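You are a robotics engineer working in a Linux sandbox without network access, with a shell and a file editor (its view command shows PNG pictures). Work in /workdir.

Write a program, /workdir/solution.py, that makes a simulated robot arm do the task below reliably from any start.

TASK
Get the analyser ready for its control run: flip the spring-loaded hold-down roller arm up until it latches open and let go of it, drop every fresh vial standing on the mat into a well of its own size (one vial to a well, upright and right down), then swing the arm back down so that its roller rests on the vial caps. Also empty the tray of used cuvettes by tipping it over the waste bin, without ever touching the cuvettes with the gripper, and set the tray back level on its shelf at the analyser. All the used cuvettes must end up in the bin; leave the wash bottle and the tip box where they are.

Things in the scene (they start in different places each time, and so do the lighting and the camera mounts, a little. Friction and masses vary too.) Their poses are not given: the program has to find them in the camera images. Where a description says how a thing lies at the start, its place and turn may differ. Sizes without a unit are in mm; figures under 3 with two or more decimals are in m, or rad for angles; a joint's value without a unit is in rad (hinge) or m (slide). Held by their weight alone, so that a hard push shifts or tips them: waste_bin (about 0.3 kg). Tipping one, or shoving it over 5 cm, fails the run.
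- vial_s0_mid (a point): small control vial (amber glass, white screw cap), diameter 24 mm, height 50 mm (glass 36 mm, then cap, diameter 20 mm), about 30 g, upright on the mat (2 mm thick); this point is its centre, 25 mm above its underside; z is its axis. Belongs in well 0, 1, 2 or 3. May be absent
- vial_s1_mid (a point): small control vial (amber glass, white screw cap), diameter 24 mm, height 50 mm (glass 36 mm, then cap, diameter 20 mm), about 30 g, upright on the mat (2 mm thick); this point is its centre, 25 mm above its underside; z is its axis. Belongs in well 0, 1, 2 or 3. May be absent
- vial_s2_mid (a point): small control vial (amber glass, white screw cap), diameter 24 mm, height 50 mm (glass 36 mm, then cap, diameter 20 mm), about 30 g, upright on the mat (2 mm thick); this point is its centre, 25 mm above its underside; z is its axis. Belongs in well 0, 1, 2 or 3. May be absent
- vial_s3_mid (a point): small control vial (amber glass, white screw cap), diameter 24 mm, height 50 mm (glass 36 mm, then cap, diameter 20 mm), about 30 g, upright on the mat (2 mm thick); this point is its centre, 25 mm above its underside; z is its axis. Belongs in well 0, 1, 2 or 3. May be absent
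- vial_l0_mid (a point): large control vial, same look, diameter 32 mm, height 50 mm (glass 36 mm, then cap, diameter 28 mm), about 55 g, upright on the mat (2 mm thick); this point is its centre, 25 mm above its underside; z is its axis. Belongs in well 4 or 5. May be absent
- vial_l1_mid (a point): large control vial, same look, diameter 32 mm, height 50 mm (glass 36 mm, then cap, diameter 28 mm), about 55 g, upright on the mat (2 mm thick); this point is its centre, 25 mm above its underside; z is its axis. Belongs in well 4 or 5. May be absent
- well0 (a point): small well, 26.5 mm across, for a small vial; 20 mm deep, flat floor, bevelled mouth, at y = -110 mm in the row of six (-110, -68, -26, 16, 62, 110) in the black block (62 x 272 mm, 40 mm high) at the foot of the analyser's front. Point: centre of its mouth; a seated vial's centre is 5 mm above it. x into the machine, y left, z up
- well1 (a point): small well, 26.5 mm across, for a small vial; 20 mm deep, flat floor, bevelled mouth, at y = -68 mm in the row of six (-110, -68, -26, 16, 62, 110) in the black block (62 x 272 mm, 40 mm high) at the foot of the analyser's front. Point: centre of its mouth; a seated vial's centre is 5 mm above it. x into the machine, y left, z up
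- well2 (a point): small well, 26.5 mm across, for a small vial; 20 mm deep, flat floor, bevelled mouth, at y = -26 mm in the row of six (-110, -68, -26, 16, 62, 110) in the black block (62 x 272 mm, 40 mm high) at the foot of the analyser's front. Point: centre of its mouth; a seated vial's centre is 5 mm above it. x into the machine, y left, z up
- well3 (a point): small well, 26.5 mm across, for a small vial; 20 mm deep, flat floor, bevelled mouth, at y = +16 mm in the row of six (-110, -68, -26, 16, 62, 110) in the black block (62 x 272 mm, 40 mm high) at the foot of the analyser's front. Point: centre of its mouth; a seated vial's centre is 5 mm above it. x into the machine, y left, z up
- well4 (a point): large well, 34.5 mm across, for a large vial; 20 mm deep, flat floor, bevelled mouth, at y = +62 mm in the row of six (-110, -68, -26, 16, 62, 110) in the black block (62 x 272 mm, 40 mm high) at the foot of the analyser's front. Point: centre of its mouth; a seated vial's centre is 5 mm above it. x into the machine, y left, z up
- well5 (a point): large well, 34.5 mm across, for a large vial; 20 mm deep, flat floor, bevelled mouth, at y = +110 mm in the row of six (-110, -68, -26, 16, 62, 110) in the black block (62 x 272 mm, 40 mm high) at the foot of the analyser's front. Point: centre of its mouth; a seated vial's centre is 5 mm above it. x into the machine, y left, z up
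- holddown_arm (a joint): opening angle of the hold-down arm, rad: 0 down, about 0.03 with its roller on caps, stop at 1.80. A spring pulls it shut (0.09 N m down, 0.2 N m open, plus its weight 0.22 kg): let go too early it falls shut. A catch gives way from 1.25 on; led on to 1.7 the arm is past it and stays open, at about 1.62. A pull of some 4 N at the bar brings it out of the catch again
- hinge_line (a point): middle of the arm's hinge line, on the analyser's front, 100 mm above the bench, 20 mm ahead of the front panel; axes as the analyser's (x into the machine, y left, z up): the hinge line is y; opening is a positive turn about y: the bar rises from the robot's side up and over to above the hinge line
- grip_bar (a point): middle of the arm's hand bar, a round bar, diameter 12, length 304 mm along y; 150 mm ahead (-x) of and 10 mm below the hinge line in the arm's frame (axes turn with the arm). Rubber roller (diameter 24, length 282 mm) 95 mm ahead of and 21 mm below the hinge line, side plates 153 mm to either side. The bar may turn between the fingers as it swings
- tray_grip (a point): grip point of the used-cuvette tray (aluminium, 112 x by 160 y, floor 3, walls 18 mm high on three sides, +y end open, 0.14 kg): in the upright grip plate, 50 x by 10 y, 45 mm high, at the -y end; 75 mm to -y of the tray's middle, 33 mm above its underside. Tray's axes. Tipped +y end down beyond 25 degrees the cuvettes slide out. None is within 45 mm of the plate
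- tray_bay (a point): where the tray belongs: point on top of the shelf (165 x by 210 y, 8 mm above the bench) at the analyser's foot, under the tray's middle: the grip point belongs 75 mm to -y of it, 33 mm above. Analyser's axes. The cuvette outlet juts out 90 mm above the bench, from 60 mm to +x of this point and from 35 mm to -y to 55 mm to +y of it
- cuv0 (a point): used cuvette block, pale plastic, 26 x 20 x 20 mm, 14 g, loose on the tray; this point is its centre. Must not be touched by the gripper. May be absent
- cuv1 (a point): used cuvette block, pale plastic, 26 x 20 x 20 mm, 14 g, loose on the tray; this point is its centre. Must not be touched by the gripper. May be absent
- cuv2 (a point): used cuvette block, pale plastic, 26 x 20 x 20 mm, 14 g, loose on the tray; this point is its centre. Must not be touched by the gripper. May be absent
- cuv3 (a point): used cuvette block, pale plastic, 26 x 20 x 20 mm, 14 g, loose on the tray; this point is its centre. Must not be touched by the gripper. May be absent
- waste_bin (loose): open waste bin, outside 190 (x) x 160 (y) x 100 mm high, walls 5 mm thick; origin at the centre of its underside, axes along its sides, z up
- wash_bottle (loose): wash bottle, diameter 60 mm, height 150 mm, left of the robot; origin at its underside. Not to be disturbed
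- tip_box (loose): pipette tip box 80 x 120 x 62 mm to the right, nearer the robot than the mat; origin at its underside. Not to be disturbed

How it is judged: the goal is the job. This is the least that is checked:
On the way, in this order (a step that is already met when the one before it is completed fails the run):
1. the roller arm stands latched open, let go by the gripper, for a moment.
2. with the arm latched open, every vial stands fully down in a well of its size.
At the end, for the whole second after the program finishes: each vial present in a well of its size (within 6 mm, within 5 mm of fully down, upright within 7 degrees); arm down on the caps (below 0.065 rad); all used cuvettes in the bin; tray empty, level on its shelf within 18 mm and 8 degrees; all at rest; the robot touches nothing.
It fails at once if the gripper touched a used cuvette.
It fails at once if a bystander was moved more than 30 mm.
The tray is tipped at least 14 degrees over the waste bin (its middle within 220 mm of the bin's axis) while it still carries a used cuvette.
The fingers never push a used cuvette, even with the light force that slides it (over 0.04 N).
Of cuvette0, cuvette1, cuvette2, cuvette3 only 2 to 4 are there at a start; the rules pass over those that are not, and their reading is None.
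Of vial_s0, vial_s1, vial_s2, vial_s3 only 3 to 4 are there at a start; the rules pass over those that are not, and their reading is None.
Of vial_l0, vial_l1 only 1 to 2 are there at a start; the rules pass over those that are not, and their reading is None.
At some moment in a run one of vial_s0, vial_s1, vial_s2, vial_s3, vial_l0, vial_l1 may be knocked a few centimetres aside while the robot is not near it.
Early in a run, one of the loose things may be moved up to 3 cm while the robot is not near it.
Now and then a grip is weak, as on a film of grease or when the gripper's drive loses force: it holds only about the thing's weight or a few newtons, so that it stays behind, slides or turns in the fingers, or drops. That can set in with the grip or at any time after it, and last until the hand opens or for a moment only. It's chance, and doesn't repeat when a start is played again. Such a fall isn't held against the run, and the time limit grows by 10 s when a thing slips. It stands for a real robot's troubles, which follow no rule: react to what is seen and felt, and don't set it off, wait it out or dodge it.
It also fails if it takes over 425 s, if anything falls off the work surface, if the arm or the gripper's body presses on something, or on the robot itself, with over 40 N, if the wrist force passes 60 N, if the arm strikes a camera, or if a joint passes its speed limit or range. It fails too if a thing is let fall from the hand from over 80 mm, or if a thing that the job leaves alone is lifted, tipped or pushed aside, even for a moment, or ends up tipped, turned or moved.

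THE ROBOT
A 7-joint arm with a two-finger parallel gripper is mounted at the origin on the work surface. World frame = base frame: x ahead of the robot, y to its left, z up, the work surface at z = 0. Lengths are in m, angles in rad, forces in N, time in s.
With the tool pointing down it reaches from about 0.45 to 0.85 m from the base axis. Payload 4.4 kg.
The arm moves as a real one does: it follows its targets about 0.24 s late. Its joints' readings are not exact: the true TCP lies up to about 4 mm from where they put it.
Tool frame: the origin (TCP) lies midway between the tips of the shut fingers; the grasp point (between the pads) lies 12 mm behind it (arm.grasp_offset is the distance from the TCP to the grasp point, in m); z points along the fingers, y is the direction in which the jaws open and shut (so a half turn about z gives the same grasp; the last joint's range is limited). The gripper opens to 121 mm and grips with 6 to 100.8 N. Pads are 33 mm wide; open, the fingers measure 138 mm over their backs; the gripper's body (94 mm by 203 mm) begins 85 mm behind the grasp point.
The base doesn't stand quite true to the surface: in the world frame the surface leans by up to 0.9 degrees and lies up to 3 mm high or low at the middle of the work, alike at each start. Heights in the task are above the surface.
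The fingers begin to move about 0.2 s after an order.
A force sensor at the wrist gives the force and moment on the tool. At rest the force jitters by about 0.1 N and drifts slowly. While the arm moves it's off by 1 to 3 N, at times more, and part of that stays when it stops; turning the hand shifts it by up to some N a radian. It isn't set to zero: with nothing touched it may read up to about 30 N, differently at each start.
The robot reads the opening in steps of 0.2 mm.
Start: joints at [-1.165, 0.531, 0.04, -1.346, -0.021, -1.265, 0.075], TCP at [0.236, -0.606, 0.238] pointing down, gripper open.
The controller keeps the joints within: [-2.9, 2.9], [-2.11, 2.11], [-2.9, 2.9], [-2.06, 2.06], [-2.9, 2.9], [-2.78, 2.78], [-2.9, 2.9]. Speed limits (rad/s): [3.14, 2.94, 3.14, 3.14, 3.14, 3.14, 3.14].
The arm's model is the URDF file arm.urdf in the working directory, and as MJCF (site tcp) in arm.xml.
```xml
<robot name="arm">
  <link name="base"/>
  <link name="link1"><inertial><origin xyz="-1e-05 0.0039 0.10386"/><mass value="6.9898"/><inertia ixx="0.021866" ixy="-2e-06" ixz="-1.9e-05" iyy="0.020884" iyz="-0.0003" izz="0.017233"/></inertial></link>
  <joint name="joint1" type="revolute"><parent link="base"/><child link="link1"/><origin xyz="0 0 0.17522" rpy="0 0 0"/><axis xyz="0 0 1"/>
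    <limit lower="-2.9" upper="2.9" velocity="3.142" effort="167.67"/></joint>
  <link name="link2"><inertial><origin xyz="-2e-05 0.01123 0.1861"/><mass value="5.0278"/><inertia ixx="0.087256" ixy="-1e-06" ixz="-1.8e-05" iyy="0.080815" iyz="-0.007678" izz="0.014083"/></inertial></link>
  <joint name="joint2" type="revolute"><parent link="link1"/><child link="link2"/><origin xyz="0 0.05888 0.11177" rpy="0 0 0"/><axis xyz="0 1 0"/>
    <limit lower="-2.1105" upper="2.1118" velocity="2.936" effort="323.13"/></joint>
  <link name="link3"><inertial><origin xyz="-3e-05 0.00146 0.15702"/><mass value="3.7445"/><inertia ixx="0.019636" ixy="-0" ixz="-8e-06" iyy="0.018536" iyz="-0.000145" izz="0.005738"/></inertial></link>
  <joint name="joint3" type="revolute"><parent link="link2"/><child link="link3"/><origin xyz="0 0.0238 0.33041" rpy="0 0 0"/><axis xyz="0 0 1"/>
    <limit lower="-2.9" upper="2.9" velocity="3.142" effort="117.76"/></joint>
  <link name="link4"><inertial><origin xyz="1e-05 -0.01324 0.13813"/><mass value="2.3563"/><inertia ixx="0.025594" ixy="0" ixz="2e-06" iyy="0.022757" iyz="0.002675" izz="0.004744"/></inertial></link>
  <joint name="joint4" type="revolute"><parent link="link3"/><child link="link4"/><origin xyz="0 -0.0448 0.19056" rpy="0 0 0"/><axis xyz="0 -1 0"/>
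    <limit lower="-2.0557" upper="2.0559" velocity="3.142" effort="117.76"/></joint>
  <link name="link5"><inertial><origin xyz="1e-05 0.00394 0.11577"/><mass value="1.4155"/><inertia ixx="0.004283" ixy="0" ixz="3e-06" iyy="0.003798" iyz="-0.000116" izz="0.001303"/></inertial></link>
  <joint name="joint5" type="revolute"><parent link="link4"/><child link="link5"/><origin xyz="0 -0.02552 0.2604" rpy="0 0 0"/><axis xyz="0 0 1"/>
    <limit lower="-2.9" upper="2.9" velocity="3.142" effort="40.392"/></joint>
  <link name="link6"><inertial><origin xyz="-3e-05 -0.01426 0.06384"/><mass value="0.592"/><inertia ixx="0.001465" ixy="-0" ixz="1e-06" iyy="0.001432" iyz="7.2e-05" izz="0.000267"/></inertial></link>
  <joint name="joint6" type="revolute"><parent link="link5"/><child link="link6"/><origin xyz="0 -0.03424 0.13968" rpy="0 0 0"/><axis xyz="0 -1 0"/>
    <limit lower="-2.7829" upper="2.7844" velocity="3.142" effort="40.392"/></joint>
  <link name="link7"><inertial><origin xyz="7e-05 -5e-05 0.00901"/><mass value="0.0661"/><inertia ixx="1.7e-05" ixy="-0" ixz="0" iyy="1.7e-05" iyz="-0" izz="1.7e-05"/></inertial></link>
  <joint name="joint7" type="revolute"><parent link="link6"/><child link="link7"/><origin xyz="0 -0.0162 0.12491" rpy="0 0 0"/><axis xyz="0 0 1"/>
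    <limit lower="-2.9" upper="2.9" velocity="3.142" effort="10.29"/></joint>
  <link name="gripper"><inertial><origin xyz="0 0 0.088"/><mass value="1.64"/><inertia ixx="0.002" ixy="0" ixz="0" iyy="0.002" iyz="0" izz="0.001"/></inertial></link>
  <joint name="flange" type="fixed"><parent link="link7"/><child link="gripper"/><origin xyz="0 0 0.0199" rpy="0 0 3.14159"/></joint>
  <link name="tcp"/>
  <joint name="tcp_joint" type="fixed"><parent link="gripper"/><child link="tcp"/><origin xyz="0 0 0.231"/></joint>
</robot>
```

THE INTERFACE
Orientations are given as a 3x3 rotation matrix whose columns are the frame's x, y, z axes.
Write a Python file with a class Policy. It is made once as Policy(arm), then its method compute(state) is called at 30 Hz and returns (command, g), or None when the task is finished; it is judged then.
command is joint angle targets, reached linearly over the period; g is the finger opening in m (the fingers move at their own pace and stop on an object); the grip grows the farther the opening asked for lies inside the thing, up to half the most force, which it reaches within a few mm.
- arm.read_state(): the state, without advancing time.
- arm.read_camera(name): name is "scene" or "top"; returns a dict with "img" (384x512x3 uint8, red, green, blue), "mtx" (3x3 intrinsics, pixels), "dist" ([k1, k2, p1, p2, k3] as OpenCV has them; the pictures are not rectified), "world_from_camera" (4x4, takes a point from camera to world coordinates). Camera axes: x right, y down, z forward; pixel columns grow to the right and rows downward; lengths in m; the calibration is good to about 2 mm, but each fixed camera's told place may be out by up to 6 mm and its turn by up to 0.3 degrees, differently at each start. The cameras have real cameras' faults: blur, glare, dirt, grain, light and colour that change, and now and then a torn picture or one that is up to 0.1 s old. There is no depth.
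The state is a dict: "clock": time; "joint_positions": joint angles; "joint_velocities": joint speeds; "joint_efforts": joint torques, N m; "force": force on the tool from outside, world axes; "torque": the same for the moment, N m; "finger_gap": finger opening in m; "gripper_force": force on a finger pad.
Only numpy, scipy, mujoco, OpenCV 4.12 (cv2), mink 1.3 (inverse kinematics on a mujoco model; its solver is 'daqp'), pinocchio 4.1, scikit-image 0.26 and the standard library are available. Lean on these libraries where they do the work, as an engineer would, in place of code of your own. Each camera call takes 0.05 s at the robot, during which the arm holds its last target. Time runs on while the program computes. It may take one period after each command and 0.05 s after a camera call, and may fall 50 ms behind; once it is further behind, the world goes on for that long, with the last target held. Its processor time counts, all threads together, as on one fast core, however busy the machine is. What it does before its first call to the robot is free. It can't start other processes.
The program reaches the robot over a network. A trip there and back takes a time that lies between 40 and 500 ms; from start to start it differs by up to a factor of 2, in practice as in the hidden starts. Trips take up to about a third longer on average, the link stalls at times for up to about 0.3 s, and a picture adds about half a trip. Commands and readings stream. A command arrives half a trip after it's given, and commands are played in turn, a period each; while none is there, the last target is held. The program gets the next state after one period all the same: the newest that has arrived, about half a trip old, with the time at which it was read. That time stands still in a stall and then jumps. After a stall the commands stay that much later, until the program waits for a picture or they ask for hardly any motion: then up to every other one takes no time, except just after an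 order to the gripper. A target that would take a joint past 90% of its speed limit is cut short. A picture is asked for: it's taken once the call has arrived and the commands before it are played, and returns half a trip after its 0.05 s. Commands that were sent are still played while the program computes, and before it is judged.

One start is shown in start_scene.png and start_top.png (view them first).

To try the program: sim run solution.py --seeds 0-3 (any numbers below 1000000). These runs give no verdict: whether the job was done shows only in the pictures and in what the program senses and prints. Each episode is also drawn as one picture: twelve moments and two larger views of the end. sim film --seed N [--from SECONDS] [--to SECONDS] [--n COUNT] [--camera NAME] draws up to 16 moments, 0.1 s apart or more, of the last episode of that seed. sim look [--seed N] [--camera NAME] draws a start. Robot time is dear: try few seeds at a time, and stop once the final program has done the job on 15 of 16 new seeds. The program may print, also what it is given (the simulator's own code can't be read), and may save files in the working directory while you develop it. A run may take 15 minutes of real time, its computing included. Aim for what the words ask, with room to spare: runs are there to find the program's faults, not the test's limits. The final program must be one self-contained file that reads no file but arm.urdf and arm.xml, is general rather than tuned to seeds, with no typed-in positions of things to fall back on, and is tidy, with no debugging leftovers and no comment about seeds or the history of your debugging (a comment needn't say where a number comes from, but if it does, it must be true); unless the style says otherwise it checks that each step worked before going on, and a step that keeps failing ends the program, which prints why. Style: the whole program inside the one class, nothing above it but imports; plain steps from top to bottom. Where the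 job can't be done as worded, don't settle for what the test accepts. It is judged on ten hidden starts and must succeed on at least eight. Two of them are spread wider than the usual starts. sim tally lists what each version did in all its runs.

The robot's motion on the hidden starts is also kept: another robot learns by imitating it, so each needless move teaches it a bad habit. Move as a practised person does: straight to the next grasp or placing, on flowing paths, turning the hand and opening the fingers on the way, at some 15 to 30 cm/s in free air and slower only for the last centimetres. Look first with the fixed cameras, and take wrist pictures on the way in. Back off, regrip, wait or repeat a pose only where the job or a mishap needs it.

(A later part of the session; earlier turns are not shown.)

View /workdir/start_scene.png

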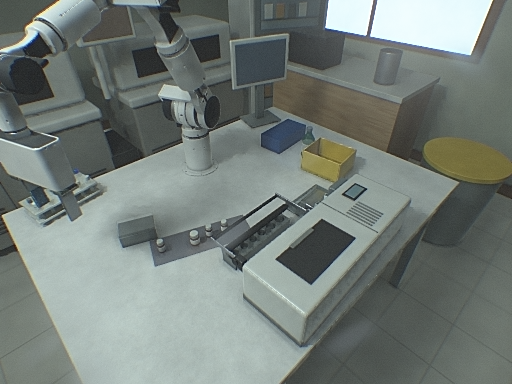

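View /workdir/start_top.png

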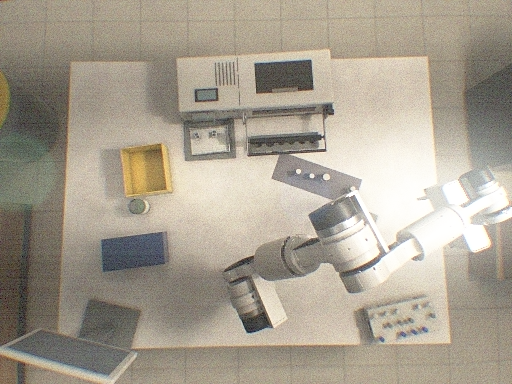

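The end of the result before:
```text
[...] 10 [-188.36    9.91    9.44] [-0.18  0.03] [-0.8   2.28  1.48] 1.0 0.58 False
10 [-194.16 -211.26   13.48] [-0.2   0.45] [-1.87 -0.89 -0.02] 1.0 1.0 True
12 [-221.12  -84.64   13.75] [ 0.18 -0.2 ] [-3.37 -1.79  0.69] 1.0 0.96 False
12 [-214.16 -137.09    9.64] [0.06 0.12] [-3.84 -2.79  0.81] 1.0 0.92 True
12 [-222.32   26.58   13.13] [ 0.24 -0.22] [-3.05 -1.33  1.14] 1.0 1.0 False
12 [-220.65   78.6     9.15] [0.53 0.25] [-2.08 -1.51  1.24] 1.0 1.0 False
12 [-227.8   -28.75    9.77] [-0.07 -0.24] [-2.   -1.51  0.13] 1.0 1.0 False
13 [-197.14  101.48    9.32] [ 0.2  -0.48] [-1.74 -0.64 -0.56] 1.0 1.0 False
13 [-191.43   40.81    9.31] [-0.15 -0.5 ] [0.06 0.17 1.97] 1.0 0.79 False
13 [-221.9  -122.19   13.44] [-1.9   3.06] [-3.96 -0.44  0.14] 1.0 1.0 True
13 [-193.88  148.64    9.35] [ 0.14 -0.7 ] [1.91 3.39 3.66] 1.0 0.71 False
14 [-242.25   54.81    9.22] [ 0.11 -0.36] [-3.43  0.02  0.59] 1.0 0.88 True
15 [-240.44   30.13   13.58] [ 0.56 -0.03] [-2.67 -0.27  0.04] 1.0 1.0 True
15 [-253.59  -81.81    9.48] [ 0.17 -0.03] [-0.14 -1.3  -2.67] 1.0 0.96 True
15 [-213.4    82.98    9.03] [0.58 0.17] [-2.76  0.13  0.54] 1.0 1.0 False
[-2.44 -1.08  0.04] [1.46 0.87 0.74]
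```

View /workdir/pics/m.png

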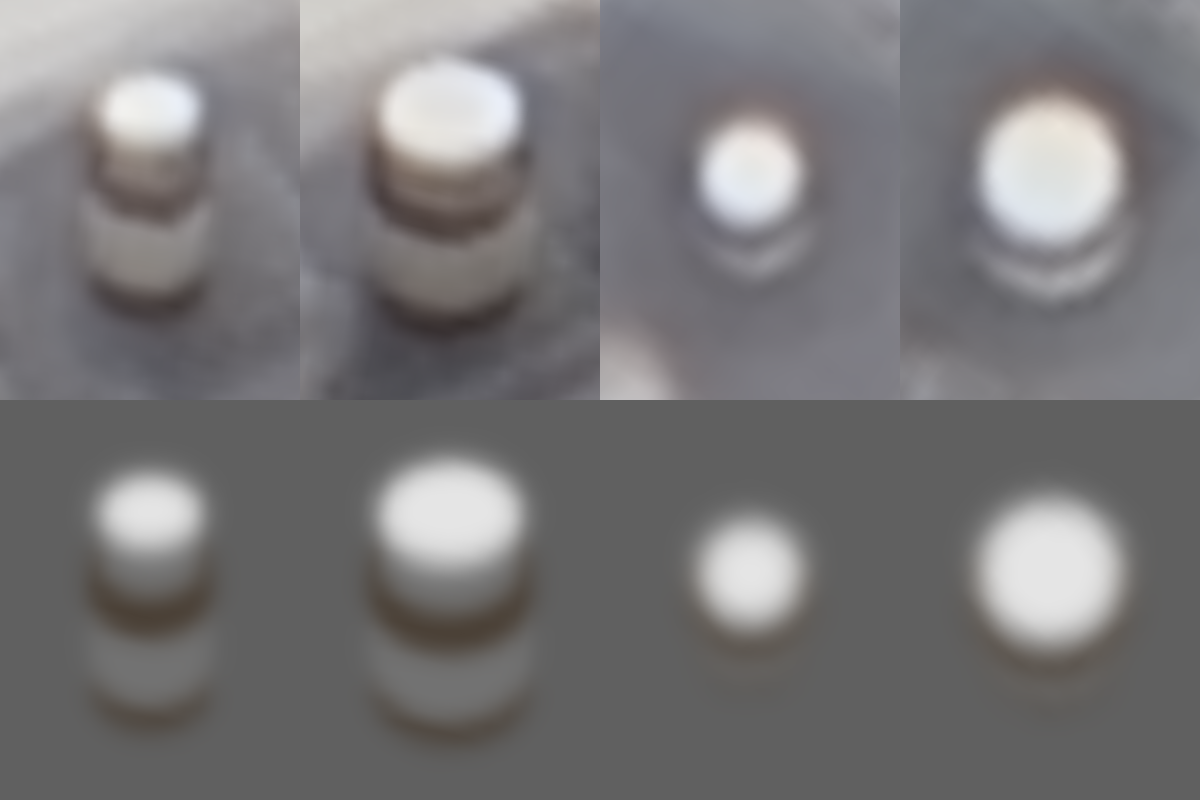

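```bash
cd /workdir/dev; cat > a3.py <<'E'
from fit import *
import sys
np.set_printoptions(linewidth=220,suppress=True,precision=2)
G=dict(hx0=(.074,.02),hx1=(.194,.02),hy0=(-.111,.02),hy1=(.109,.02),H=(.151,.02),dx0=(.054,.02),dx1=(.105,.02),dy0=(.252,.02),dy1=(.342,.02),seam=(.1726,.02),v0=(.1874,.02),vp=(.0139,.02),sx=(-.065,.02),sy=(.306,.02),row=(-.095,.002),
 h=(0,.003),sx_=(.009,.02),sy_=(-.003,.02),fs=(0,.02),ft=(0,.02),ks=(0,.03),kt=(0,.03),cxs=(0,2),cys=(0,2),cxt=(0,2),cyt=(0,2),ass=(0,.01),ast=(0,.01),barz=(.09,.002),mouth=(.001,.003),capr=(0,.002),th=(0,.002))
for k in sys.argv[1:]: G[k]=(G[k][0],1e-6)
names=list(G); g0=np.array([v[0] for v in G.values()]); gs=np.array([v[1] for v in G.values()])
W=[(-.11,.01325),(-.068,.01325),(-.026,.01325),(.016,.01325),(.062,.01725),(.11,.01725)]
def arc(x,y,z,r,a0,a1,n,kind):
    a=np.radians(np.linspace(a0,a1,n)); return np.c_[x+r*np.cos(a),y+r*np.sin(a),z+0*a,-np.sin(a),np.cos(a),0*a,kind+0*a]
def model(g,c):
    q=dict(zip(names,g)); H=q['H']; r=q['row']; bz=q['barz']
    h=rect(q['hx0'],q['hx1'],q['hy0'],q['hy1'],H,14,1)
    L=dict(h0=h[:14],h1=h[14:28],h2=h[28:42],h3=np.r_[h[42:45],h[53:]],disp=rect(q['dx0'],q['dx1'],q['dy0'],q['dy1'],H+.001,6,1),seam=seg((.03,q['seam'],H),(.22,q['seam'],H),8,2),bar=seg((-.15,-.14,bz),(-.15,.14,bz),16,2))
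    L['vent']=np.vstack([seg((.115,q['v0']+i*q['vp'],H),(.195,q['v0']+i*q['vp'],H),3,2) for i in range(6)])
    rz=.079+(bz-.09)*.63
    if c=='top':
        L.update(bf=seg((r-.031,.136,.04),(r-.031,-.136,.04),10,1),bb=seg((r+.031,-.136,.04),(r+.031,.136,.04),10,1))
        L['be']=np.r_[seg((r-.031,-.136,.04),(r,-.136,.04),3,1),seg((r,.136,.04),(r-.031,.136,.04),3,1)]
        s=rect(q['sx']-.0825,q['sx']+.0825,q['sy']-.105,q['sy']+.105,.008,8,1); L['shelf']=np.r_[s[:6],s[18:]]
        L['wells']=np.vstack([arc(r,y,.04,R+q['mouth'],130,230,3,1) for y,R in W])
        L['rollf']=seg((-.095-.0116,.13,rz-.003),(-.095-.0116,-.13,rz-.003),8,1); L['rollb']=seg((-.095+.0116,-.13,rz+.003),(-.095+.0116,.13,rz+.003),8,1)
    else:
        L['wells']=np.vstack([arc(r,y,.04,R+q['mouth'],-110,110,7,1) for y,R in W[1:]])
        L['rollf']=seg((-.095-.01,.13,rz+.0066),(-.095-.01,-.1,rz+.0066),8,1); L['rollb']=seg((-.095+.01,-.1,rz-.0066),(-.095+.01,.13,rz-.0066),8,1)
    return np.vstack(list(L.values())),np.concatenate([[k]*len(v) for k,v in L.items()])
def place2(M,p,g):
    q=dict(zip(names,g)); P,T=place(M,p); R=Rot.from_rotvec([q['sy_'],-q['sx_'],0]).as_matrix(); o=np.array([.6,0,0])
    return (P-o)@R.T+o+[0,0,q['h']],T@R.T
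def cam(f,x,g,i):
    q=dict(zip(names,g)); c='st'[i]
    f=corr(f,x[3+6*i:9+6*i]); K=f['mtx'].copy(); K[[0,1],[0,1]]*=1+q['f'+c]+x[17+i]; K[1,1]*=1+q['as'+c]; K[:2,2]+=[q['cx'+c],q['cy'+c]]; f['mtx']=K; f['dist']=f['dist']+[q['k'+c],0,0,0,0]; return f
D=[load('s%d'%s) for s in range(16)]; _,X=pickle.load(open('a2.pkl','rb')); V=np.load('vials.npy'); V=V[(V[:,7]>.95)&(abs(V[:,6])<.0008)]
for d in D:
    for f in d.values(): f['g']=f['img']@np.float32([.25,.5,.25])
X=np.c_[X,np.zeros((16,2))]; g=g0.copy(); g[names.index('ft')]=.0066; ng=len(g); nx=19
# cap centres as pixels
src=open('head.py').read()+open('see.py').read()+"\n    def job(s): yield\n"
import off; P=off.policy(src); tie=[]
for s in range(16):
    p,v=off.start(P,s); p.find_analyser(v); r=V[V[:,0]==s]
    tie.append([p.project(v[0],np.c_[r[:,1:3]+r[:,4:6],.052+0*r[:,0]]),p.project(v[1],np.c_[r[:,1:3],.052+0*r[:,0]])])
def tieres(d,x,g,t):
    if not len(t[0]): return np.zeros(0)
    a,b=cam(d['scene'],x,g,0),cam(d['top'],x,g,1); q=dict(zip(names,g)); z=.052
    for _ in range(2): Pw=onz(b,t[1],z); z=(.052+q['h']+q['sx_']*(Pw[:,0]-.6)+q['sy_']*Pw[:,1])[:,None]
    return (proj(a,Pw)-t[0]).ravel()/.15
def part(s,x,g,Ms):
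    r=[(((proj(cam(f,x,g,i),place2(M,x,g)[0])-m[0])*m[1]).sum(1)+x[15+i]*(M[:,6]==1))*m[2]/.25 for i,(f,m,M) in enumerate(zip(D[s].values(),ms[s],Ms))]
    return np.concatenate(r+[tieres(D[s],x,g,tie[s]),x[3:15]/np.tile([.003]*3+[.0022]*3,2),x[15:17]/.3,x[17:]/.003])
for w in (1.5,1.5):
    Ms=[model(g,c)[0] for c in ('scene','top')]
    ms=[[measure(cam(f,x,g,i),*place2(M,x,g),M[:,6],w) for i,(M,f) in enumerate(zip(Ms,d.values()))] for d,x in zip(D,X)]
    for it in range(4):
        A=np.zeros((ng+16*nx,)*2); b=np.zeros(len(A)); Ms=[model(g,c)[0] for c in ('scene','top')]; gg=[g+1e-6*e for e in np.eye(ng)]; MM=[[model(u,c)[0] for c in ('scene','top')] for u in gg]; R=[]
        for s,x in enumerate(X):
            r=part(s,x,g,Ms); R.append(r); J=np.array([part(s,x,u,m)-r for u,m in zip(gg,MM)]+[part(s,x+1e-6*e,g,Ms)-r for e in np.eye(nx)]).T/1e-6
            wt=1/(1+(r/2)**2); wt[-16:]=1; i=np.r_[:ng,ng+s*nx:ng+(s+1)*nx]; A[np.ix_(i,i)]+=J.T@(J*wt[:,None]); b[i]+=J.T@(wt*r)
        A[:ng,:ng]+=np.diag(gs**-2.); b[:ng]+=(g-g0)/gs**2; d=np.linalg.solve(A,b); g=g-d[:ng]; X=X-d[ng:].reshape(16,-1)
sd=np.sqrt(np.diag(np.linalg.inv(A)))
print({k:(round(a*1e3,1),round(b*1e3,1)) for k,a,b in zip(names,g.tolist(),sd.tolist())})
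print(X[:,3:].mean(0)*1e3,X[:,3:].std(0)*1e3,sep='\n'); print('cost',sum(np.log1p((r/2)**2).sum() for r in R))
o=0
for c in ('scene','top'):
    lab=model(g,c)[1]
    for k in dict.fromkeys(lab):
        a=np.array([np.median(r[o:o+len(lab)][lab==k]) for r in R])*.25; print(c,k,'%.2f +- %.2f'%(a.mean(),a.std()))
    o+=len(lab)
t=np.concatenate([r[o:-16] for r in R]).reshape(-1,2)*.15; print(t.mean(0),t.std(0))
E
OMP_NUM_THREADS=1 python a3.py > o1 & OMP_NUM_THREADS=1 python a3.py ks kt cxs cys cxt cyt ass ast > o2;  wait; cat o1 o2
```

```text
{'hx0': (75.9, 0.4), 'hx1': (195.9, 0.5), 'hy0': (-112.1, 0.3), 'hy1': (107.8, 0.2), 'H': (150.7, 0.5), 'dx0': (55.4, 0.4), 'dx1': (105.4, 0.4), 'dy0': (252.2, 0.3), 'dy1': (341.6, 0.3), 'seam': (172.3, 0.3), 'v0': (187.1, 0.3), 'vp': (13.9, 0.0), 'sx': (-64.5, 0.3), 'sy': (305.9, 0.2), 'row': (-94.6, 0.1), 'h': (1.1, 2.4), 'sx_': (0.5, 2.1), 'sy_': (1.2, 1.5), 'fs': (9.6, 2.6), 'ft': (2.1, 1.9), 'ks': (36.5, 6.3), 'kt': (13.4, 8.5), 'cxs': (81.6, 409.8), 'cys': (3263.4, 791.9), 'cxt': (2462.4, 681.0), 'cyt': (-3045.7, 624.1), 'ass': (0.2, 3.9), 'ast': (-2.3, 1.3), 'barz': (85.8, 0.2), 'mouth': (0.3, 0.1), 'capr': (0.0, 2.0), 'th': (0.0, 2.0)}
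[-0.29 -0.34 -0.28 -0.02 -0.24 -0.59  0.29  0.34  0.21  0.05  0.21  0.25 48.02  5.88  0.01  0.  ]
[ 1.38  1.62  1.75  2.51  2.06  1.97  1.38  1.62  1.03  1.92  1.57  1.67 61.23 31.18  1.46  1.42]
cost 823.6254575921485
scene h0 -0.01 +- 0.02
scene h1 -0.00 +- 0.04
scene h2 -0.08 +- 0.06
scene h3 0.01 +- 0.07
scene disp -0.04 +- 0.06
scene seam -0.01 +- 0.03
scene bar -0.10 +- 0.13
scene vent -0.04 +- 0.03
scene wells 0.01 +- 0.08
scene rollf -0.03 +- 0.10
scene rollb 0.47 +- 0.22
top h0 -0.01 +- 0.06
top h1 0.00 +- 0.04
top h2 0.06 +- 0.05
top h3 -0.01 +- 0.11
top disp 0.03 +- 0.06
top seam 0.01 +- 0.05
top bar -0.08 +- 0.49
top vent 0.04 +- 0.04
top bf -0.03 +- 0.11
top bb -0.07 +- 0.09
top be 0.01 +- 0.15
top shelf -0.07 +- 0.08
top wells -0.07 +- 0.12
top rollf 0.19 +- 0.23
top rollb -0.04 +- 0.05
[ 0.02 -0.02] [0.11 0.16]
{'hx0': (75.2, 0.2), 'hx1': (194.9, 0.2), 'hy0': (-111.5, 0.1), 'hy1': (107.8, 0.1), 'H': (150.4, 0.2), 'dx0': (55.2, 0.2), 'dx1': (105.1, 0.2), 'dy0': (252.4, 0.2), 'dy1': (342.1, 0.2), 'seam': (172.4, 0.2), 'v0': (187.2, 0.2), 'vp': (14.0, 0.0), 'sx': (-64.4, 0.2), 'sy': (306.4, 0.2), 'row': (-94.7, 0.1), 'h': (-1.3, 1.1), 'sx_': (7.3, 0.8), 'sy_': (-6.6, 0.6), 'fs': (3.2, 1.5), 'ft': (4.0, 1.2), 'ks': (0.0, 0.0), 'kt': (-0.0, 0.0), 'cxs': (-0.0, 0.0), 'cys': (0.0, 0.0), 'cxt': (0.0, 0.0), 'cyt': (-0.0, 0.0), 'ass': (-0.0, 0.0), 'ast': (-0.0, 0.0), 'barz': (85.7, 0.1), 'mouth': (0.2, 0.1), 'capr': (0.0, 2.0), 'th': (0.0, 2.0)}
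[ 0.26 -0.52 -0.09  0.24  0.37 -0.57 -0.26  0.52  0.16 -0.32  0.43 -0.17 65.11 13.65  0.    0.01]
[ 1.37  1.56  1.73  2.53  1.86  1.93  1.36  1.56  0.93  1.83  1.48  1.59 63.42 31.17  1.32  1.26]
cost 841.4496708235868
scene h0 0.01 +- 0.02
scene h1 -0.01 +- 0.04
scene h2 -0.05 +- 0.05
scene h3 -0.02 +- 0.07
scene disp -0.05 +- 0.06
scene seam -0.02 +- 0.03
scene bar -0.10 +- 0.14
scene vent -0.04 +- 0.02
scene wells 0.01 +- 0.08
scene rollf -0.04 +- 0.10
scene rollb 0.54 +- 0.23
top h0 -0.03 +- 0.06
top h1 0.02 +- 0.04
top h2 0.03 +- 0.05
top h3 0.02 +- 0.10
top disp 0.03 +- 0.06
top seam 0.03 +- 0.06
top bar -0.11 +- 0.49
top vent 0.04 +- 0.03
top bf 0.01 +- 0.11
top bb -0.06 +- 0.09
top be 0.05 +- 0.15
top shelf -0.11 +- 0.09
top wells -0.08 +- 0.12
top rollf 0.19 +- 0.23
top rollb -0.03 +- 0.04
[ 0.01 -0.04] [0.1  0.15]
```

```bash
cd /workdir/dev; python - <<'E'
s=open('see.py').read()
a=s.index("    def analyser_model"); b=s.index("    def find_analyser")
s=s[:a]+'''    @staticmethod
    def circle(middle, radius, first, last, count, kind):
        """A level arc between two angles in degrees; kind 1 is dark inside."""
        angles = np.radians(np.linspace(first, last, count))
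        cos, sin, one = np.cos(angles), np.sin(angles), np.ones(count)
        return np.c_[middle + radius * np.c_[cos, sin, 0 * one], -sin, cos, 0 * one, kind * one]

    def analyser_model(self, camera):
        """The edges that a camera sees of the analyser with its arm down, as measured in pictures."""
        lid, x, z = self.LID, self.ROW_X, self.BLOCK_TOP
        hatch = self.rectangle(*self.HATCH, 14, 1)
        parts = [hatch[:45], hatch[53:], self.rectangle(*self.DISPLAY, 6, 1),
                 self.line((0.03, 0.1724, lid), (0.22, 0.1724, lid), 8, 2)]
        parts += [self.line((0.11, y, lid), (0.2, y, lid), 3, 2) for y in 0.1872 + 0.014 * np.arange(6)]
        if camera == "top":
            block = self.rectangle(x - 0.031, x + 0.031, -0.136, 0.136, z, 10, 1)
            shelf = self.rectangle(*self.SHELF, 8, 1)
            return np.vstack(parts + [block[:4], block[10:20], block[26:], shelf[:6], shelf[18:]]
                             + [self.line((-0.0834, -0.15, 0.0793), (-0.0834, 0.15, 0.0793), 8, 1)])
        wells = [self.circle([x, y, z], size / 2 + 0.0015, -110, 110, 7, 1) for y, size in self.WELLS.items()]
        return np.vstack(parts + wells[:5] + [self.line((-0.105, 0.15, 0.0829), (-0.105, -0.12, 0.0829), 12, 1),
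                                              self.line((-0.15, -0.15, 0.0857), (-0.15, 0.15, 0.0857), 10, 2)])

'''+s[b:]
a=s.index("        outline = np.vstack("); b=s.index("        rough, score")
s=s[:a]+'''        outline = np.vstack([self.rectangle(*self.HATCH, 4, 1), self.rectangle(*self.DISPLAY, 2, 1),
                             self.rectangle(*self.SHELF, 3, 1)[6:]])
'''+s[b:]
s=s.replace('''        if name == "top":
            view["mtx"] = view["mtx"] * [[1.0066, 1, 1], [1, 1.0066, 1], [1, 1, 1]]
''','''        view["mtx"] = view["mtx"] * (1 + np.diag([self.FOCAL_ERROR, self.FOCAL_ERROR, 0]))
''')
s=s.replace("+ [0.6, 0, 0]","+ [0.6, 0, self.BENCH_HEIGHT]")
a=s.index("    def draw_vial")
open('render_old.py','w').write(s[a:])
s=s[:a]+'''    def plan_view(self, view, image, xs, ys, height):
        """The image as it falls on a level plane; rows follow xs and columns ys."""
        grid = np.dstack(np.broadcast_arrays(xs[:, None], ys, height))
        return self.sample(image, self.project(view, grid))

    def fit_cap(self, view, middle, radius):
        """Fits a circle to the rim of a white cap: its middle, its radius and how well it shows."""
        ring = self.circle(np.zeros(3), 1, 0, 345, 24, -1)
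        white = self.sample(view["grey"], self.project(view, middle + 0.004 * ring[None, :, :3])).mean()
        for reach in (1.5, 1, 1):
            places = middle + radius * ring[:, :3]
            pixels, normals, weights = self.find_edges(view, places, ring[:, 3:6], ring[:, 6], reach, 0.2 * white)
            here = self.project(view, places)
            misses = ((pixels - here) * normals).sum(1)
            slopes = np.transpose([((self.project(view, places + 0.001 * way) - here) * normals).sum(1)
                                   for way in ([1, 0, 0], [0, 1, 0], ring[:, :3])])
            change = np.zeros(3)
            for _ in range(3):
                trust = weights ** 2 / (1 + ((misses - slopes @ change) / 0.3) ** 2)
                change = np.linalg.solve(slopes.T * trust @ slopes + np.diag([0.01, 0.01, 0.2]), slopes.T * trust @ misses)
            middle, radius = middle + 0.001 * np.r_[change[:2], 0], radius + 0.001 * change[2]
        return middle, radius, trust.mean(), white

    def find_vials(self, view):
        """The vials that a picture shows standing in front of the well block."""
        top = self.MAT_TOP + self.VIAL_HEIGHT
        xs, ys = np.arange(-0.39, -0.115, 0.002), np.arange(-0.5, 0.3, 0.002)
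        plan = np.log(self.plan_view(view, view["grey"], xs, ys, top) + 12)
        slope = np.array(np.gradient(cv2.GaussianBlur(plan, (0, 0), 0.8)))
        slope /= np.sqrt((slope ** 2).sum(0) + 0.05 ** 2)
        out = np.mgrid[-9:10, -9:10] * 0.002
        distance = np.hypot(*out) + 1e-9
        radii, roundness = (0.0095, 0.0135), []
        for radius in radii:
            rim = np.exp(-((distance - radius) / 0.0015) ** 2)
            roundness.append(sum(cv2.filter2D(slope[k], -1, -out[k] / distance * rim / rim.sum()) for k in (0, 1)))
        best = np.max(roundness, axis=0)
        vials = []
        for i, j in zip(*np.nonzero((best == maximum_filter(best, 11)) & (best > 0.25))):
            middle, radius, quality, white = self.fit_cap(view, np.array([xs[i], ys[j], top]), radii[int(roundness[1][i, j] > roundness[0][i, j])])
            size = self.LARGE if radius > 0.0115 else self.SMALL
            toward = (view["place"] - middle) * [1, 1, 0]
            bearing = np.degrees(np.arctan2(toward[1], toward[0]))
            bands = np.array([self.circle([*middle[:2], z], size / 2, bearing - 45, bearing + 45, 5, 0)[:, :3] for z in (0.045, 0.036, 0.018, 0.003)])
            light = self.sample(view["grey"], self.project(view, bands)).mean(1) / white
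            clear = self.visible(view, np.vstack([middle, bands[:, 2]]))
            vials.append({"place": middle[:2], "size": size, "quality": quality, "r":radius,"round":best[i,j],"light":light,"clear":clear,"white":white/np.percentile(np.exp(plan[max(i-40,0):i+40,max(j-40,0):j+40])-12,85)})
        return vials
'''
s=s.replace("kinds, reach):","kinds, reach, contrast=12):").replace("np.clip(top / 12, 0, 1)","np.clip(top / contrast, 0, 1)")
open('see.py','w').write(s)
s=open('head.py').read()
s=s.replace('''    BENCH_LEAN = (-0.003, -0.009, 0.0)              # measured, as a rotation vector in the world
''','''
    # Measured in pictures of many starts.
    BENCH_LEAN, BENCH_HEIGHT = (-0.0066, -0.0073, 0.0), -0.0013    # rotation vector; height at x = 0.6
    FOCAL_ERROR = 0.0036
    LID = 0.1504
    HATCH = (0.0752, 0.1949, -0.1115, 0.1078, LID)                 # x from, x to, y from, y to, z
    DISPLAY = (0.0552, 0.1051, 0.2524, 0.3421, LID + 0.001)
    SHELF = (-0.1469, 0.0181, 0.2014, 0.4114, 0.008)
''').replace("[-0.065, 0.305, 0.008]","[-0.0645, 0.306, 0.008]")
open('head.py','w').write(s)
E
cat > t1.py <<'E'
src=open('head.py').read()+open('see.py').read()+"\n    def job(s): yield\n"
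from off import *
P=policy(src); DD=[]
for s in range(16):
    p,v=start(P,s); t=time.process_time(); ok=p.find_analyser(v); t1=time.process_time()
    A,B=[p.find_vials(w) for w in v]
    print('SEED',s,ok,p.dbg[0][:3]*1e3,np.array(p.dbg[2]),'t %.2f %.2f'%(t1-t,time.process_time()-t1))
    for n,F,O in (('S',A,B),('T',B,A)):
        for f in sorted(F,key=lambda f:-f['quality']):
            d=min([f['place']-o['place'] for o in O],key=np.linalg.norm); m=np.linalg.norm(d)<.008
            if m and n=='S' and f['quality']>.5: DD.append(d)
            if f['clear'][0] and (n=='S' or not m or f['quality']<.7) and (m or f['quality']>.25): print('  ',n,(f['place']*1e3).round(),'r %.1f q %.2f ro %.2f w %.2f'%(f['r']*1e3,f['quality'],f['round'],f['white']),f['light'],f['clear']*1,d*1e3 if m else '')
print(np.mean(DD,0)*1e3,np.std(DD,0)*1e3)
E
OMP_NUM_THREADS=1 python t1.py
```

```text
Traceback (most recent call last):
  File "/workdir/dev/t1.py", line 6, in <module>
    A,B=[p.find_vials(w) for w in v]
         ~~~~~~~~~~~~^^^
  File "<string>", line 311, in find_vials
  File "<string>", line 286, in fit_cap
TypeError: can't multiply sequence by non-int of type 'float'
```

```bash
cd /workdir/dev; sed -i 's/for way in (\[1, 0, 0\], \[0, 1, 0\], ring\[:, :3\])/for way in (*np.eye(3)[:2], ring[:, :3])/' see.py; OMP_NUM_THREADS=1 python t1.py
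```

```text
SEED 0 True [ 654.83 -183.5   -80.2 ] [0.98 0.96] t 0.35 0.67
   S [-179. -183.] r 9.5 q 0.95 ro 0.96 w 1.14 [0.41 0.31 0.45 0.27] [1 1 1 1 1] [ 0.37 -0.66]
   S [-190. -239.] r 13.7 q 0.94 ro 0.96 w 1.10 [0.47 0.4  0.48 0.34] [1 1 1 1 1] [ 0.6  -1.11]
   S [-200.  -71.] r 9.1 q 0.81 ro 0.84 w 1.08 [0.3  0.21 0.37 0.27] [1 0 0 1 1] [ 0.14 -0.84]
   S [-165.  -89.] r 9.0 q 0.69 ro 0.54 w 0.47 [0.74 0.85 0.95 0.54] [1 1 1 0 0] 
   S [-197.   33.] r 9.4 q 0.67 ro 0.74 w 1.06 [0.3  0.38 0.4  0.3 ] [1 0 0 1 1] [ 1.52 -2.09]
   S [-152. -253.] r 8.8 q 0.56 ro 0.56 w 0.54 [0.67 0.88 1.13 1.15] [1 1 1 1 1] 
   S [-148.  -44.] r 9.9 q 0.54 ro 0.67 w 0.45 [0.62 0.85 0.53 0.39] [1 0 0 0 0] 
   S [-165.    8.] r 9.1 q 0.54 ro 0.59 w 0.47 [0.65 0.77 0.74 0.54] [1 1 1 0 0] [-4.6   4.26]
   S [-144. -196.] r 8.6 q 0.53 ro 0.58 w 0.57 [0.64 0.77 1.1  1.09] [1 1 1 1 1] 
   S [-168.  -16.] r 8.1 q 0.50 ro 0.55 w 0.43 [0.83 0.78 0.77 0.71] [1 1 1 0 0] 
   S [-166. -114.] r 8.6 q 0.49 ro 0.53 w 0.47 [0.95 1.23 0.97 1.04] [1 0 0 0 0] 
   S [-200. -296.] r 10.2 q 0.48 ro 0.47 w 0.87 [1.11 1.14 1.14 1.15] [1 1 1 1 1] 
   S [-270. -323.] r 10.3 q 0.48 ro 0.35 w 0.43 [1.08 1.26 1.53 1.81] [1 1 1 1 1] 
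   S [-137.  172.] r 10.3 q 0.47 ro 0.58 w 1.03 [0.48 0.35 0.37 0.84] [1 0 0 0 1] [1.61 6.11]
   S [-137.   -0.] r 9.8 q 0.47 ro 0.64 w 0.51 [0.63 0.51 0.47 0.38] [1 0 0 0 1] 
   S [-161.  -69.] r 12.8 q 0.45 ro 0.56 w 0.51 [0.84 0.86 0.64 0.4 ] [1 1 1 0 0] 
   S [-234. -287.] r 8.4 q 0.43 ro 0.29 w 0.44 [1.09 1.54 2.2  2.41] [1 1 1 1 1] 
   S [-217. -270.] r 10.2 q 0.43 ro 0.56 w 0.83 [0.65 0.67 0.76 0.87] [1 1 1 1 1] 
   S [-137.  -97.] r 7.6 q 0.43 ro 0.57 w 0.75 [0.52 0.5  0.34 0.86] [1 0 0 0 0] 
   S [-165.   50.] r 9.5 q 0.42 ro 0.56 w 0.97 [0.67 0.55 0.47 0.31] [1 1 1 0 0] [-3.95 -3.81]
   S [-262. -283.] r 10.4 q 0.40 ro 0.52 w 0.72 [0.68 0.67 0.58 1.13] [1 1 1 1 1] 
   S [-138.   50.] r 9.2 q 0.40 ro 0.53 w 0.96 [0.32 0.32 0.28 0.25] [1 0 0 0 1] 
   S [-164.  172.] r 10.0 q 0.40 ro 0.53 w 1.02 [0.95 0.95 0.71 0.38] [1 1 1 0 0] 
   S [-167.   26.] r 8.2 q 0.38 ro 0.43 w 0.56 [0.8  0.74 0.87 0.53] [1 1 1 0 0] 
   S [-313. -210.] r 8.5 q 0.37 ro 0.45 w 0.67 [0.67 0.69 0.62 0.87] [1 1 1 1 1] 
   S [-148. -221.] r 9.7 q 0.35 ro 0.49 w 0.58 [0.79 0.77 0.95 1.01] [1 1 1 1 1] 
   S [-164. -226.] r 9.1 q 0.34 ro 0.36 w 0.58 [0.99 0.86 0.82 0.88] [1 1 1 1 1] 
   S [-221. -256.] r 15.0 q 0.33 ro 0.50 w 0.90 [0.65 0.69 0.6  0.61] [1 1 1 1 1] 
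   S [-151. -176.] r 9.5 q 0.33 ro 0.49 w 0.53 [0.89 0.74 1.02 1.14] [1 1 1 1 1] 
   S [-219.  -49.] r 10.0 q 0.30 ro 0.36 w 0.96 [0.62 0.81 0.27 0.39] [1 1 1 0 1] 
   S [-138.   16.] r 13.0 q 0.28 ro 0.48 w 0.51 [0.68 0.47 0.64 0.79] [1 0 0 0 1] 
   S [-140.  202.] r 9.4 q 0.28 ro 0.39 w 1.01 [0.53 0.44 0.43 0.62] [1 0 0 0 1] 
   S [-299. -232.] r 9.1 q 0.27 ro 0.39 w 0.66 [0.77 0.72 0.62 0.87] [1 1 1 1 1] 
   S [-128. -249.] r 10.2 q 0.27 ro 0.42 w 0.51 [1.07 1.13 1.75 2.11] [1 1 1 1 1] 
   S [-185. -270.] r 10.7 q 0.27 ro 0.37 w 0.55 [0.98 0.93 1.01 1.02] [1 1 1 1 1] 
   S [-240. -335.] r 13.8 q 0.26 ro 0.29 w 0.56 [1.22 1.28 1.4  1.77] [1 1 1 1 1] 
   S [-363. -217.] r 9.5 q 0.26 ro 0.32 w 0.92 [0.76 0.73 0.73 0.71] [1 1 1 1 1] 
   S [-288. -252.] r 13.0 q 0.22 ro 0.35 w 0.69 [0.8  0.7  0.58 0.87] [1 1 1 1 1] [1.83 4.05]
   S [-165.   87.] r 9.6 q 0.19 ro 0.37 w 1.01 [0.95 0.93 0.7  0.29] [1 1 1 0 0] [-7.87 -0.91]
   S [-285. -190.] r 13.5 q 0.13 ro 0.32 w 0.92 [0.95 0.95 0.98 1.  ] [1 1 1 1 1] [3.42 4.25]
   T [-127.  143.] r 8.3 q 0.61 ro 0.66 w 0.84 [0.4  0.36 0.49 0.81] [1 0 0 0 0] 
   T [-155.  -35.] r 7.1 q 0.43 ro 0.52 w 0.88 [0.82 0.81 0.95 1.45] [1 1 1 1 1] 
   T [-120.  239.] r 8.9 q 0.43 ro 0.32 w 0.79 [0.74 0.8  0.87 0.91] [1 1 1 1 1] 
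   T [-161. -143.] r 13.6 q 0.38 ro 0.53 w 0.73 [0.84 0.87 1.16 1.45] [1 1 1 1 1] [-5.39  3.37]
   T [-157.   87.] r 10.2 q 0.37 ro 0.49 w 0.96 [1.02 1.02 1.03 1.03] [1 1 1 1 1] [7.87 0.91]
   T [-153. -268.] r 8.8 q 0.37 ro 0.44 w 0.97 [0.66 0.61 0.53 0.5 ] [1 1 1 1 1] 
   T [-125.  122.] r 10.8 q 0.36 ro 0.49 w 0.56 [0.71 0.62 0.65 0.79] [1 0 0 0 0] 
   T [-125.   70.] r 10.8 q 0.36 ro 0.40 w 0.52 [0.77 0.68 0.66 0.69] [1 0 0 0 0] 
   T [-177.   18.] r 9.7 q 0.31 ro 0.40 w 0.72 [0.79 0.77 1.   1.31] [1 1 1 1 1] 
   T [-160.    4.] r 13.0 q 0.31 ro 0.36 w 0.85 [0.9  0.9  0.9  0.87] [1 1 1 1 1] [ 4.6  -4.26]
   T [-214.   10.] r 10.0 q 0.30 ro 0.34 w 0.56 [1.03 1.03 1.02 1.03] [1 1 1 1 1] 
   T [-139.  166.] r 9.7 q 0.23 ro 0.26 w 0.95 [1.01 1.02 1.02 1.03] [1 1 1 1 1] [-1.61 -6.11]
   T [-161.   54.] r 13.9 q 0.17 ro 0.28 w 0.55 [1.03 1.03 1.03 1.03] [1 1 1 1 1] [3.95 3.81]
SEED 1 True [ 662.8  -147.87   72.63] [0.99 0.95] t 0.34 0.63
   S [-264.    3.] r 9.3 q 0.96 ro 0.96 w 1.18 [0.36 0.33 0.4  0.27] [1 1 1 1 1] [-0.77  0.51]
   S [-265. -111.] r 13.6 q 0.89 ro 0.94 w 1.09 [0.56 0.32 0.46 0.34] [1 1 1 1 1] [0.69 0.54]
   S [-269. -168.] r 9.5 q 0.87 ro 0.93 w 0.96 [0.49 0.33 0.49 0.39] [1 1 1 1 1] [-0.   -0.04]
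   S [-264. -216.] r 10.1 q 0.69 ro 0.91 w 0.93 [0.65 0.39 0.5  0.37] [1 1 1 1 1] [ 1.47 -0.73]
   S [-289. -251.] r 6.7 q 0.66 ro 0.52 w 0.80 [0.61 0.64 0.67 0.87] [1 1 1 1 1] [0.62 0.75]
   S [-229. -137.] r 10.1 q 0.60 ro 0.63 w 0.55 [0.61 0.72 0.87 0.93] [1 1 1 1 1] 
   S [-235. -189.] r 9.6 q 0.55 ro 0.47 w 0.51 [0.78 0.86 0.97 0.99] [1 1 1 1 1] 
   S [-162.  183.] r 8.5 q 0.52 ro 0.61 w 1.01 [0.93 0.92 0.91 0.49] [1 1 1 1 0] 
   S [-232. -236.] r 9.2 q 0.47 ro 0.64 w 0.58 [0.61 0.71 0.8  0.82] [1 1 1 1 1] 
   S [-135.  180.] r 10.0 q 0.46 ro 0.59 w 0.99 [0.6  0.39 0.25 0.59] [1 0 0 0 0] 
   S [-191.   59.] r 9.8 q 0.44 ro 0.55 w 1.01 [0.34 0.62 0.95 0.88] [1 0 0 1 1] 
   S [-126.  216.] r 10.1 q 0.42 ro 0.43 w 0.95 [0.4  0.38 0.49 0.44] [1 0 0 0 1] 
   S [-313. -253.] r 9.2 q 0.39 ro 0.38 w 0.35 [1.18 1.77 1.43 2.04] [1 1 1 1 1] 
   S [-232.  -28.] r 10.8 q 0.38 ro 0.37 w 0.53 [0.66 0.75 0.81 1.15] [1 1 1 1 0] 
   S [-161. -112.] r 10.0 q 0.37 ro 0.54 w 1.12 [0.59 0.68 0.81 0.79] [1 0 0 0 0] 
   S [-192.  189.] r 9.7 q 0.33 ro 0.41 w 0.96 [0.56 0.54 0.95 0.98] [1 0 0 1 1] 
   S [-209. -188.] r 9.6 q 0.30 ro 0.35 w 0.50 [1.   1.01 0.99 1.84] [1 1 1 1 1] [-1.72 -4.37]
   S [-239. -160.] r 9.4 q 0.29 ro 0.37 w 0.51 [0.93 0.92 0.94 0.97] [1 1 1 1 1] 
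   S [-191.   85.] r 9.6 q 0.28 ro 0.35 w 0.94 [0.44 0.65 1.03 1.  ] [1 0 0 1 1] 
   S [-217.  -65.] r 9.3 q 0.28 ro 0.35 w 0.59 [0.93 0.93 0.94 0.9 ] [1 1 1 0 0] 
   S [-170.  214.] r 9.5 q 0.27 ro 0.41 w 0.96 [0.41 0.8  0.97 0.9 ] [1 1 1 1 0] 
   S [-191.  143.] r 9.8 q 0.26 ro 0.38 w 0.92 [0.48 0.66 1.02 1.  ] [1 0 0 1 1] 
   S [-293.  -91.] r 9.9 q 0.26 ro 0.34 w 0.96 [0.72 1.15 0.92 0.5 ] [1 1 1 1 1] 
   S [-162.  103.] r 9.5 q 0.22 ro 0.35 w 0.97 [0.95 0.94 0.91 0.44] [1 1 1 1 0] [-4.56 -1.51]
   S [-135.  -43.] r 9.7 q 0.22 ro 0.39 w 0.99 [0.48 0.31 0.26 0.25] [1 0 0 0 0] [-0.26  3.19]
   S [-162.  -92.] r 10.1 q 0.22 ro 0.32 w 1.03 [0.97 0.95 0.68 0.62] [1 1 1 0 0] [-4.81  1.41]
   S [-135.   -9.] r 10.0 q 0.20 ro 0.35 w 0.94 [0.52 0.32 0.27 0.39] [1 0 0 0 0] [-0.37 -5.3 ]
   S [-134.  143.] r 9.6 q 0.19 ro 0.37 w 0.89 [0.56 0.38 0.3  0.28] [1 0 0 0 0] [-5.69 -0.17]
   T [-129.  143.] r 7.6 q 0.55 ro 0.62 w 0.86 [0.49 0.53 0.73 0.93] [1 0 0 0 0] [5.69 0.17]
   T [-123. -146.] r 13.1 q 0.50 ro 0.82 w 0.97 [0.51 0.48 0.45 0.63] [1 0 0 0 0] 
   T [-126.   63.] r 10.8 q 0.41 ro 0.48 w 0.54 [0.77 0.72 0.73 0.82] [1 0 0 0 0] 
   T [-126.  111.] r 10.6 q 0.40 ro 0.44 w 0.54 [0.73 0.7  0.76 0.9 ] [1 0 0 0 0] 
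   T [-365. -489.] r 14.0 q 0.28 ro 0.32 w 0.99 [1.   1.   1.01 1.01] [1 1 1 1 1] 
   T [-157. -147.] r 9.8 q 0.22 ro 0.34 w 1.02 [0.98 0.98 0.98 0.98] [1 1 1 1 1] [ 3.86 -6.5 ]
   T [-157.  -93.] r 10.0 q 0.21 ro 0.28 w 0.94 [1.02 1.02 1.03 1.02] [1 1 1 1 1] [ 4.81 -1.41]
   T [-207. -183.] r 10.0 q 0.20 ro 0.29 w 0.93 [0.8  0.77 0.71 0.67] [1 1 1 1 1] [1.72 4.37]
   T [-157.  104.] r 9.8 q 0.18 ro 0.29 w 0.89 [1.07 1.07 1.08 1.09] [1 1 1 1 1] [4.56 1.51]
SEED 2 True [ 645.62 -178.98  -64.55] [0.97 0.97] t 0.48 1.15
   S [-216.  -45.] r 9.6 q 0.97 ro 0.96 w 1.11 [0.32 0.18 0.31 0.27] [1 1 0 0 1] [0.08 0.11]
   S [-225.  -99.] r 9.3 q 0.93 ro 0.95 w 1.05 [0.44 0.24 0.24 0.42] [1 1 1 0 0] [-0.61 -0.52]
   S [-214.    9.] r 9.1 q 0.79 ro 0.81 w 1.05 [0.38 0.22 0.24 0.35] [1 1 0 0 1] [ 0.4  -0.76]
   S [-163.   91.] r 11.7 q 0.70 ro 0.63 w 0.38 [0.89 1.15 0.86 0.54] [1 1 1 0 0] 
   S [-138.  174.] r 10.2 q 0.44 ro 0.56 w 1.04 [0.39 0.23 0.35 0.7 ] [1 0 0 0 1] [-1.15  6.24]
   S [-137.   43.] r 8.4 q 0.44 ro 0.55 w 0.97 [0.5  0.38 0.31 0.34] [1 0 0 0 1] 
   S [-162.  170.] r 14.2 q 0.43 ro 0.52 w 1.00 [1.01 1.02 0.43 0.22] [1 1 1 0 0] 
   S [-138.  123.] r 8.3 q 0.41 ro 0.57 w 0.99 [0.31 0.26 0.17 0.29] [1 0 0 0 1] 
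   S [-198.  118.] r 8.2 q 0.41 ro 0.56 w 1.03 [0.28 0.24 0.35 0.24] [1 0 0 1 1] [-0.16 -4.67]
   S [-139.   70.] r 9.9 q 0.40 ro 0.57 w 0.48 [0.67 0.5  0.36 0.62] [1 0 0 0 1] [ 7.07 -1.05]
   S [-166.  -39.] r 9.8 q 0.39 ro 0.48 w 0.55 [1.19 1.19 0.77 0.42] [1 1 1 0 0] [-5.45  2.61]
   S [-166.  131.] r 9.9 q 0.39 ro 0.48 w 1.03 [0.68 0.6  0.38 0.26] [1 1 1 0 0] 
   S [-165.   63.] r 9.9 q 0.36 ro 0.35 w 0.33 [1.04 1.37 1.1  0.64] [1 1 1 0 0] 
   S [-202.  -25.] r 10.3 q 0.34 ro 0.46 w 0.54 [0.63 0.35 0.68 0.93] [1 0 0 1 1] [ 1.19 -6.42]
   S [-195.   46.] r 13.8 q 0.34 ro 0.40 w 0.52 [0.62 0.77 0.99 0.99] [1 0 1 1 1] [-5.05  0.02]
   S [-122.  206.] r 10.4 q 0.32 ro 0.45 w 0.94 [0.35 0.41 0.56 0.72] [1 1 1 1 1] 
   S [-142. -118.] r 13.4 q 0.32 ro 0.45 w 0.90 [0.76 0.84 1.18 1.06] [1 0 0 0 0] 
   S [-242. -261.] r 9.9 q 0.31 ro 0.26 w 0.74 [1.24 1.27 1.3  1.32] [1 1 1 1 1] 
   S [-230.   31.] r 9.8 q 0.31 ro 0.38 w 1.02 [0.69 0.77 0.34 0.27] [1 1 1 0 0] 
   S [-200.  181.] r 10.4 q 0.31 ro 0.45 w 0.91 [0.51 0.5  1.14 1.09] [1 0 0 1 1] 
   S [-158. -153.] r 14.4 q 0.31 ro 0.43 w 0.56 [1.46 1.79 1.65 1.6 ] [1 1 1 1 1] 
   S [-164.  -66.] r 12.9 q 0.29 ro 0.34 w 0.69 [1.29 1.33 0.6  0.44] [1 1 1 0 0] [-1.19 -5.89]
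   S [-349. -357.] r 13.9 q 0.29 ro 0.41 w 0.97 [0.69 0.68 0.65 0.64] [1 1 1 1 1] 
   S [-202. -158.] r 9.1 q 0.28 ro 0.33 w 0.53 [0.77 0.77 1.   0.93] [1 1 1 1 1] 
   S [-186.  206.] r 9.5 q 0.28 ro 0.41 w 0.97 [0.43 0.58 1.03 1.07] [1 1 1 1 1] 
   S [-166. -102.] r 10.6 q 0.27 ro 0.34 w 0.66 [1.24 1.24 0.89 1.  ] [1 1 1 0 0] 
   S [-271. -258.] r 13.6 q 0.27 ro 0.37 w 0.40 [1.12 1.77 2.3  2.38] [1 1 1 1 1] 
   S [-268. -181.] r 10.2 q 0.26 ro 0.36 w 1.00 [0.5  0.54 0.59 0.66] [1 1 1 1 1] [-6.06  3.48]
   S [-151.  206.] r 9.8 q 0.25 ro 0.40 w 0.97 [0.42 0.53 0.28 0.29] [1 1 0 0 0] 
   S [-272. -295.] r 9.8 q 0.24 ro 0.27 w 0.39 [1.23 1.9  2.37 2.45] [1 1 1 1 1] [-5.59 -1.69]
   S [-379. -231.] r 9.8 q 0.23 ro 0.30 w 0.95 [0.62 0.64 0.64 0.64] [1 1 1 1 1] [ 4.45 -0.9 ]
   S [-385. -276.] r 9.8 q 0.22 ro 0.38 w 0.99 [0.63 0.64 0.63 0.63] [1 1 1 1 1] [0.95 7.92]
   S [-244.  -52.] r 10.0 q 0.21 ro 0.35 w 1.01 [0.49 0.51 0.46 0.39] [1 1 1 1 0] [7.51 2.58]
   S [-371. -349.] r 9.6 q 0.19 ro 0.27 w 1.02 [0.94 0.9  0.65 0.61] [1 1 1 1 1] [ 1.14 -2.93]
   S [-340. -211.] r 13.6 q 0.14 ro 0.26 w 0.95 [0.93 0.91 0.82 0.77] [1 1 1 1 1] [-0.97  3.1 ]
   S [-272. -224.] r 13.5 q 0.13 ro 0.28 w 0.92 [0.95 0.94 1.01 1.03] [1 1 1 1 1] [ 2.57 -0.94]
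   T [-129.  143.] r 7.3 q 0.65 ro 0.60 w 0.87 [0.32 0.34 0.48 0.7 ] [1 0 0 0 1] 
   T [-124.  120.] r 10.8 q 0.44 ro 0.42 w 0.47 [0.65 0.59 0.49 0.43] [1 0 0 0 0] 
   T [-127. -145.] r 9.7 q 0.40 ro 0.38 w 0.57 [0.56 0.64 0.68 0.92] [1 0 0 0 0] [4.13 3.95]
   T [-159.  -24.] r 12.9 q 0.37 ro 0.55 w 0.97 [0.69 0.65 0.65 0.62] [1 1 1 1 1] 
   T [-160.  -41.] r 14.0 q 0.35 ro 0.49 w 0.94 [0.76 0.74 0.68 0.66] [1 1 1 1 1] [ 5.45 -2.61]
   T [-123.  242.] r 10.5 q 0.34 ro 0.53 w 0.70 [0.65 0.64 0.72 0.83] [1 1 1 1 1] 
   T [-151.   37.] r 8.7 q 0.33 ro 0.64 w 1.30 [0.61 0.57 0.56 0.59] [1 1 1 1 1] 
   T [-311. -354.] r 9.6 q 0.33 ro 0.30 w 0.95 [0.76 0.73 0.69 0.75] [1 0 0 0 0] 
   T [-141.  216.] r 9.4 q 0.33 ro 0.39 w 0.60 [0.92 1.03 1.39 1.56] [1 1 1 1 1] 
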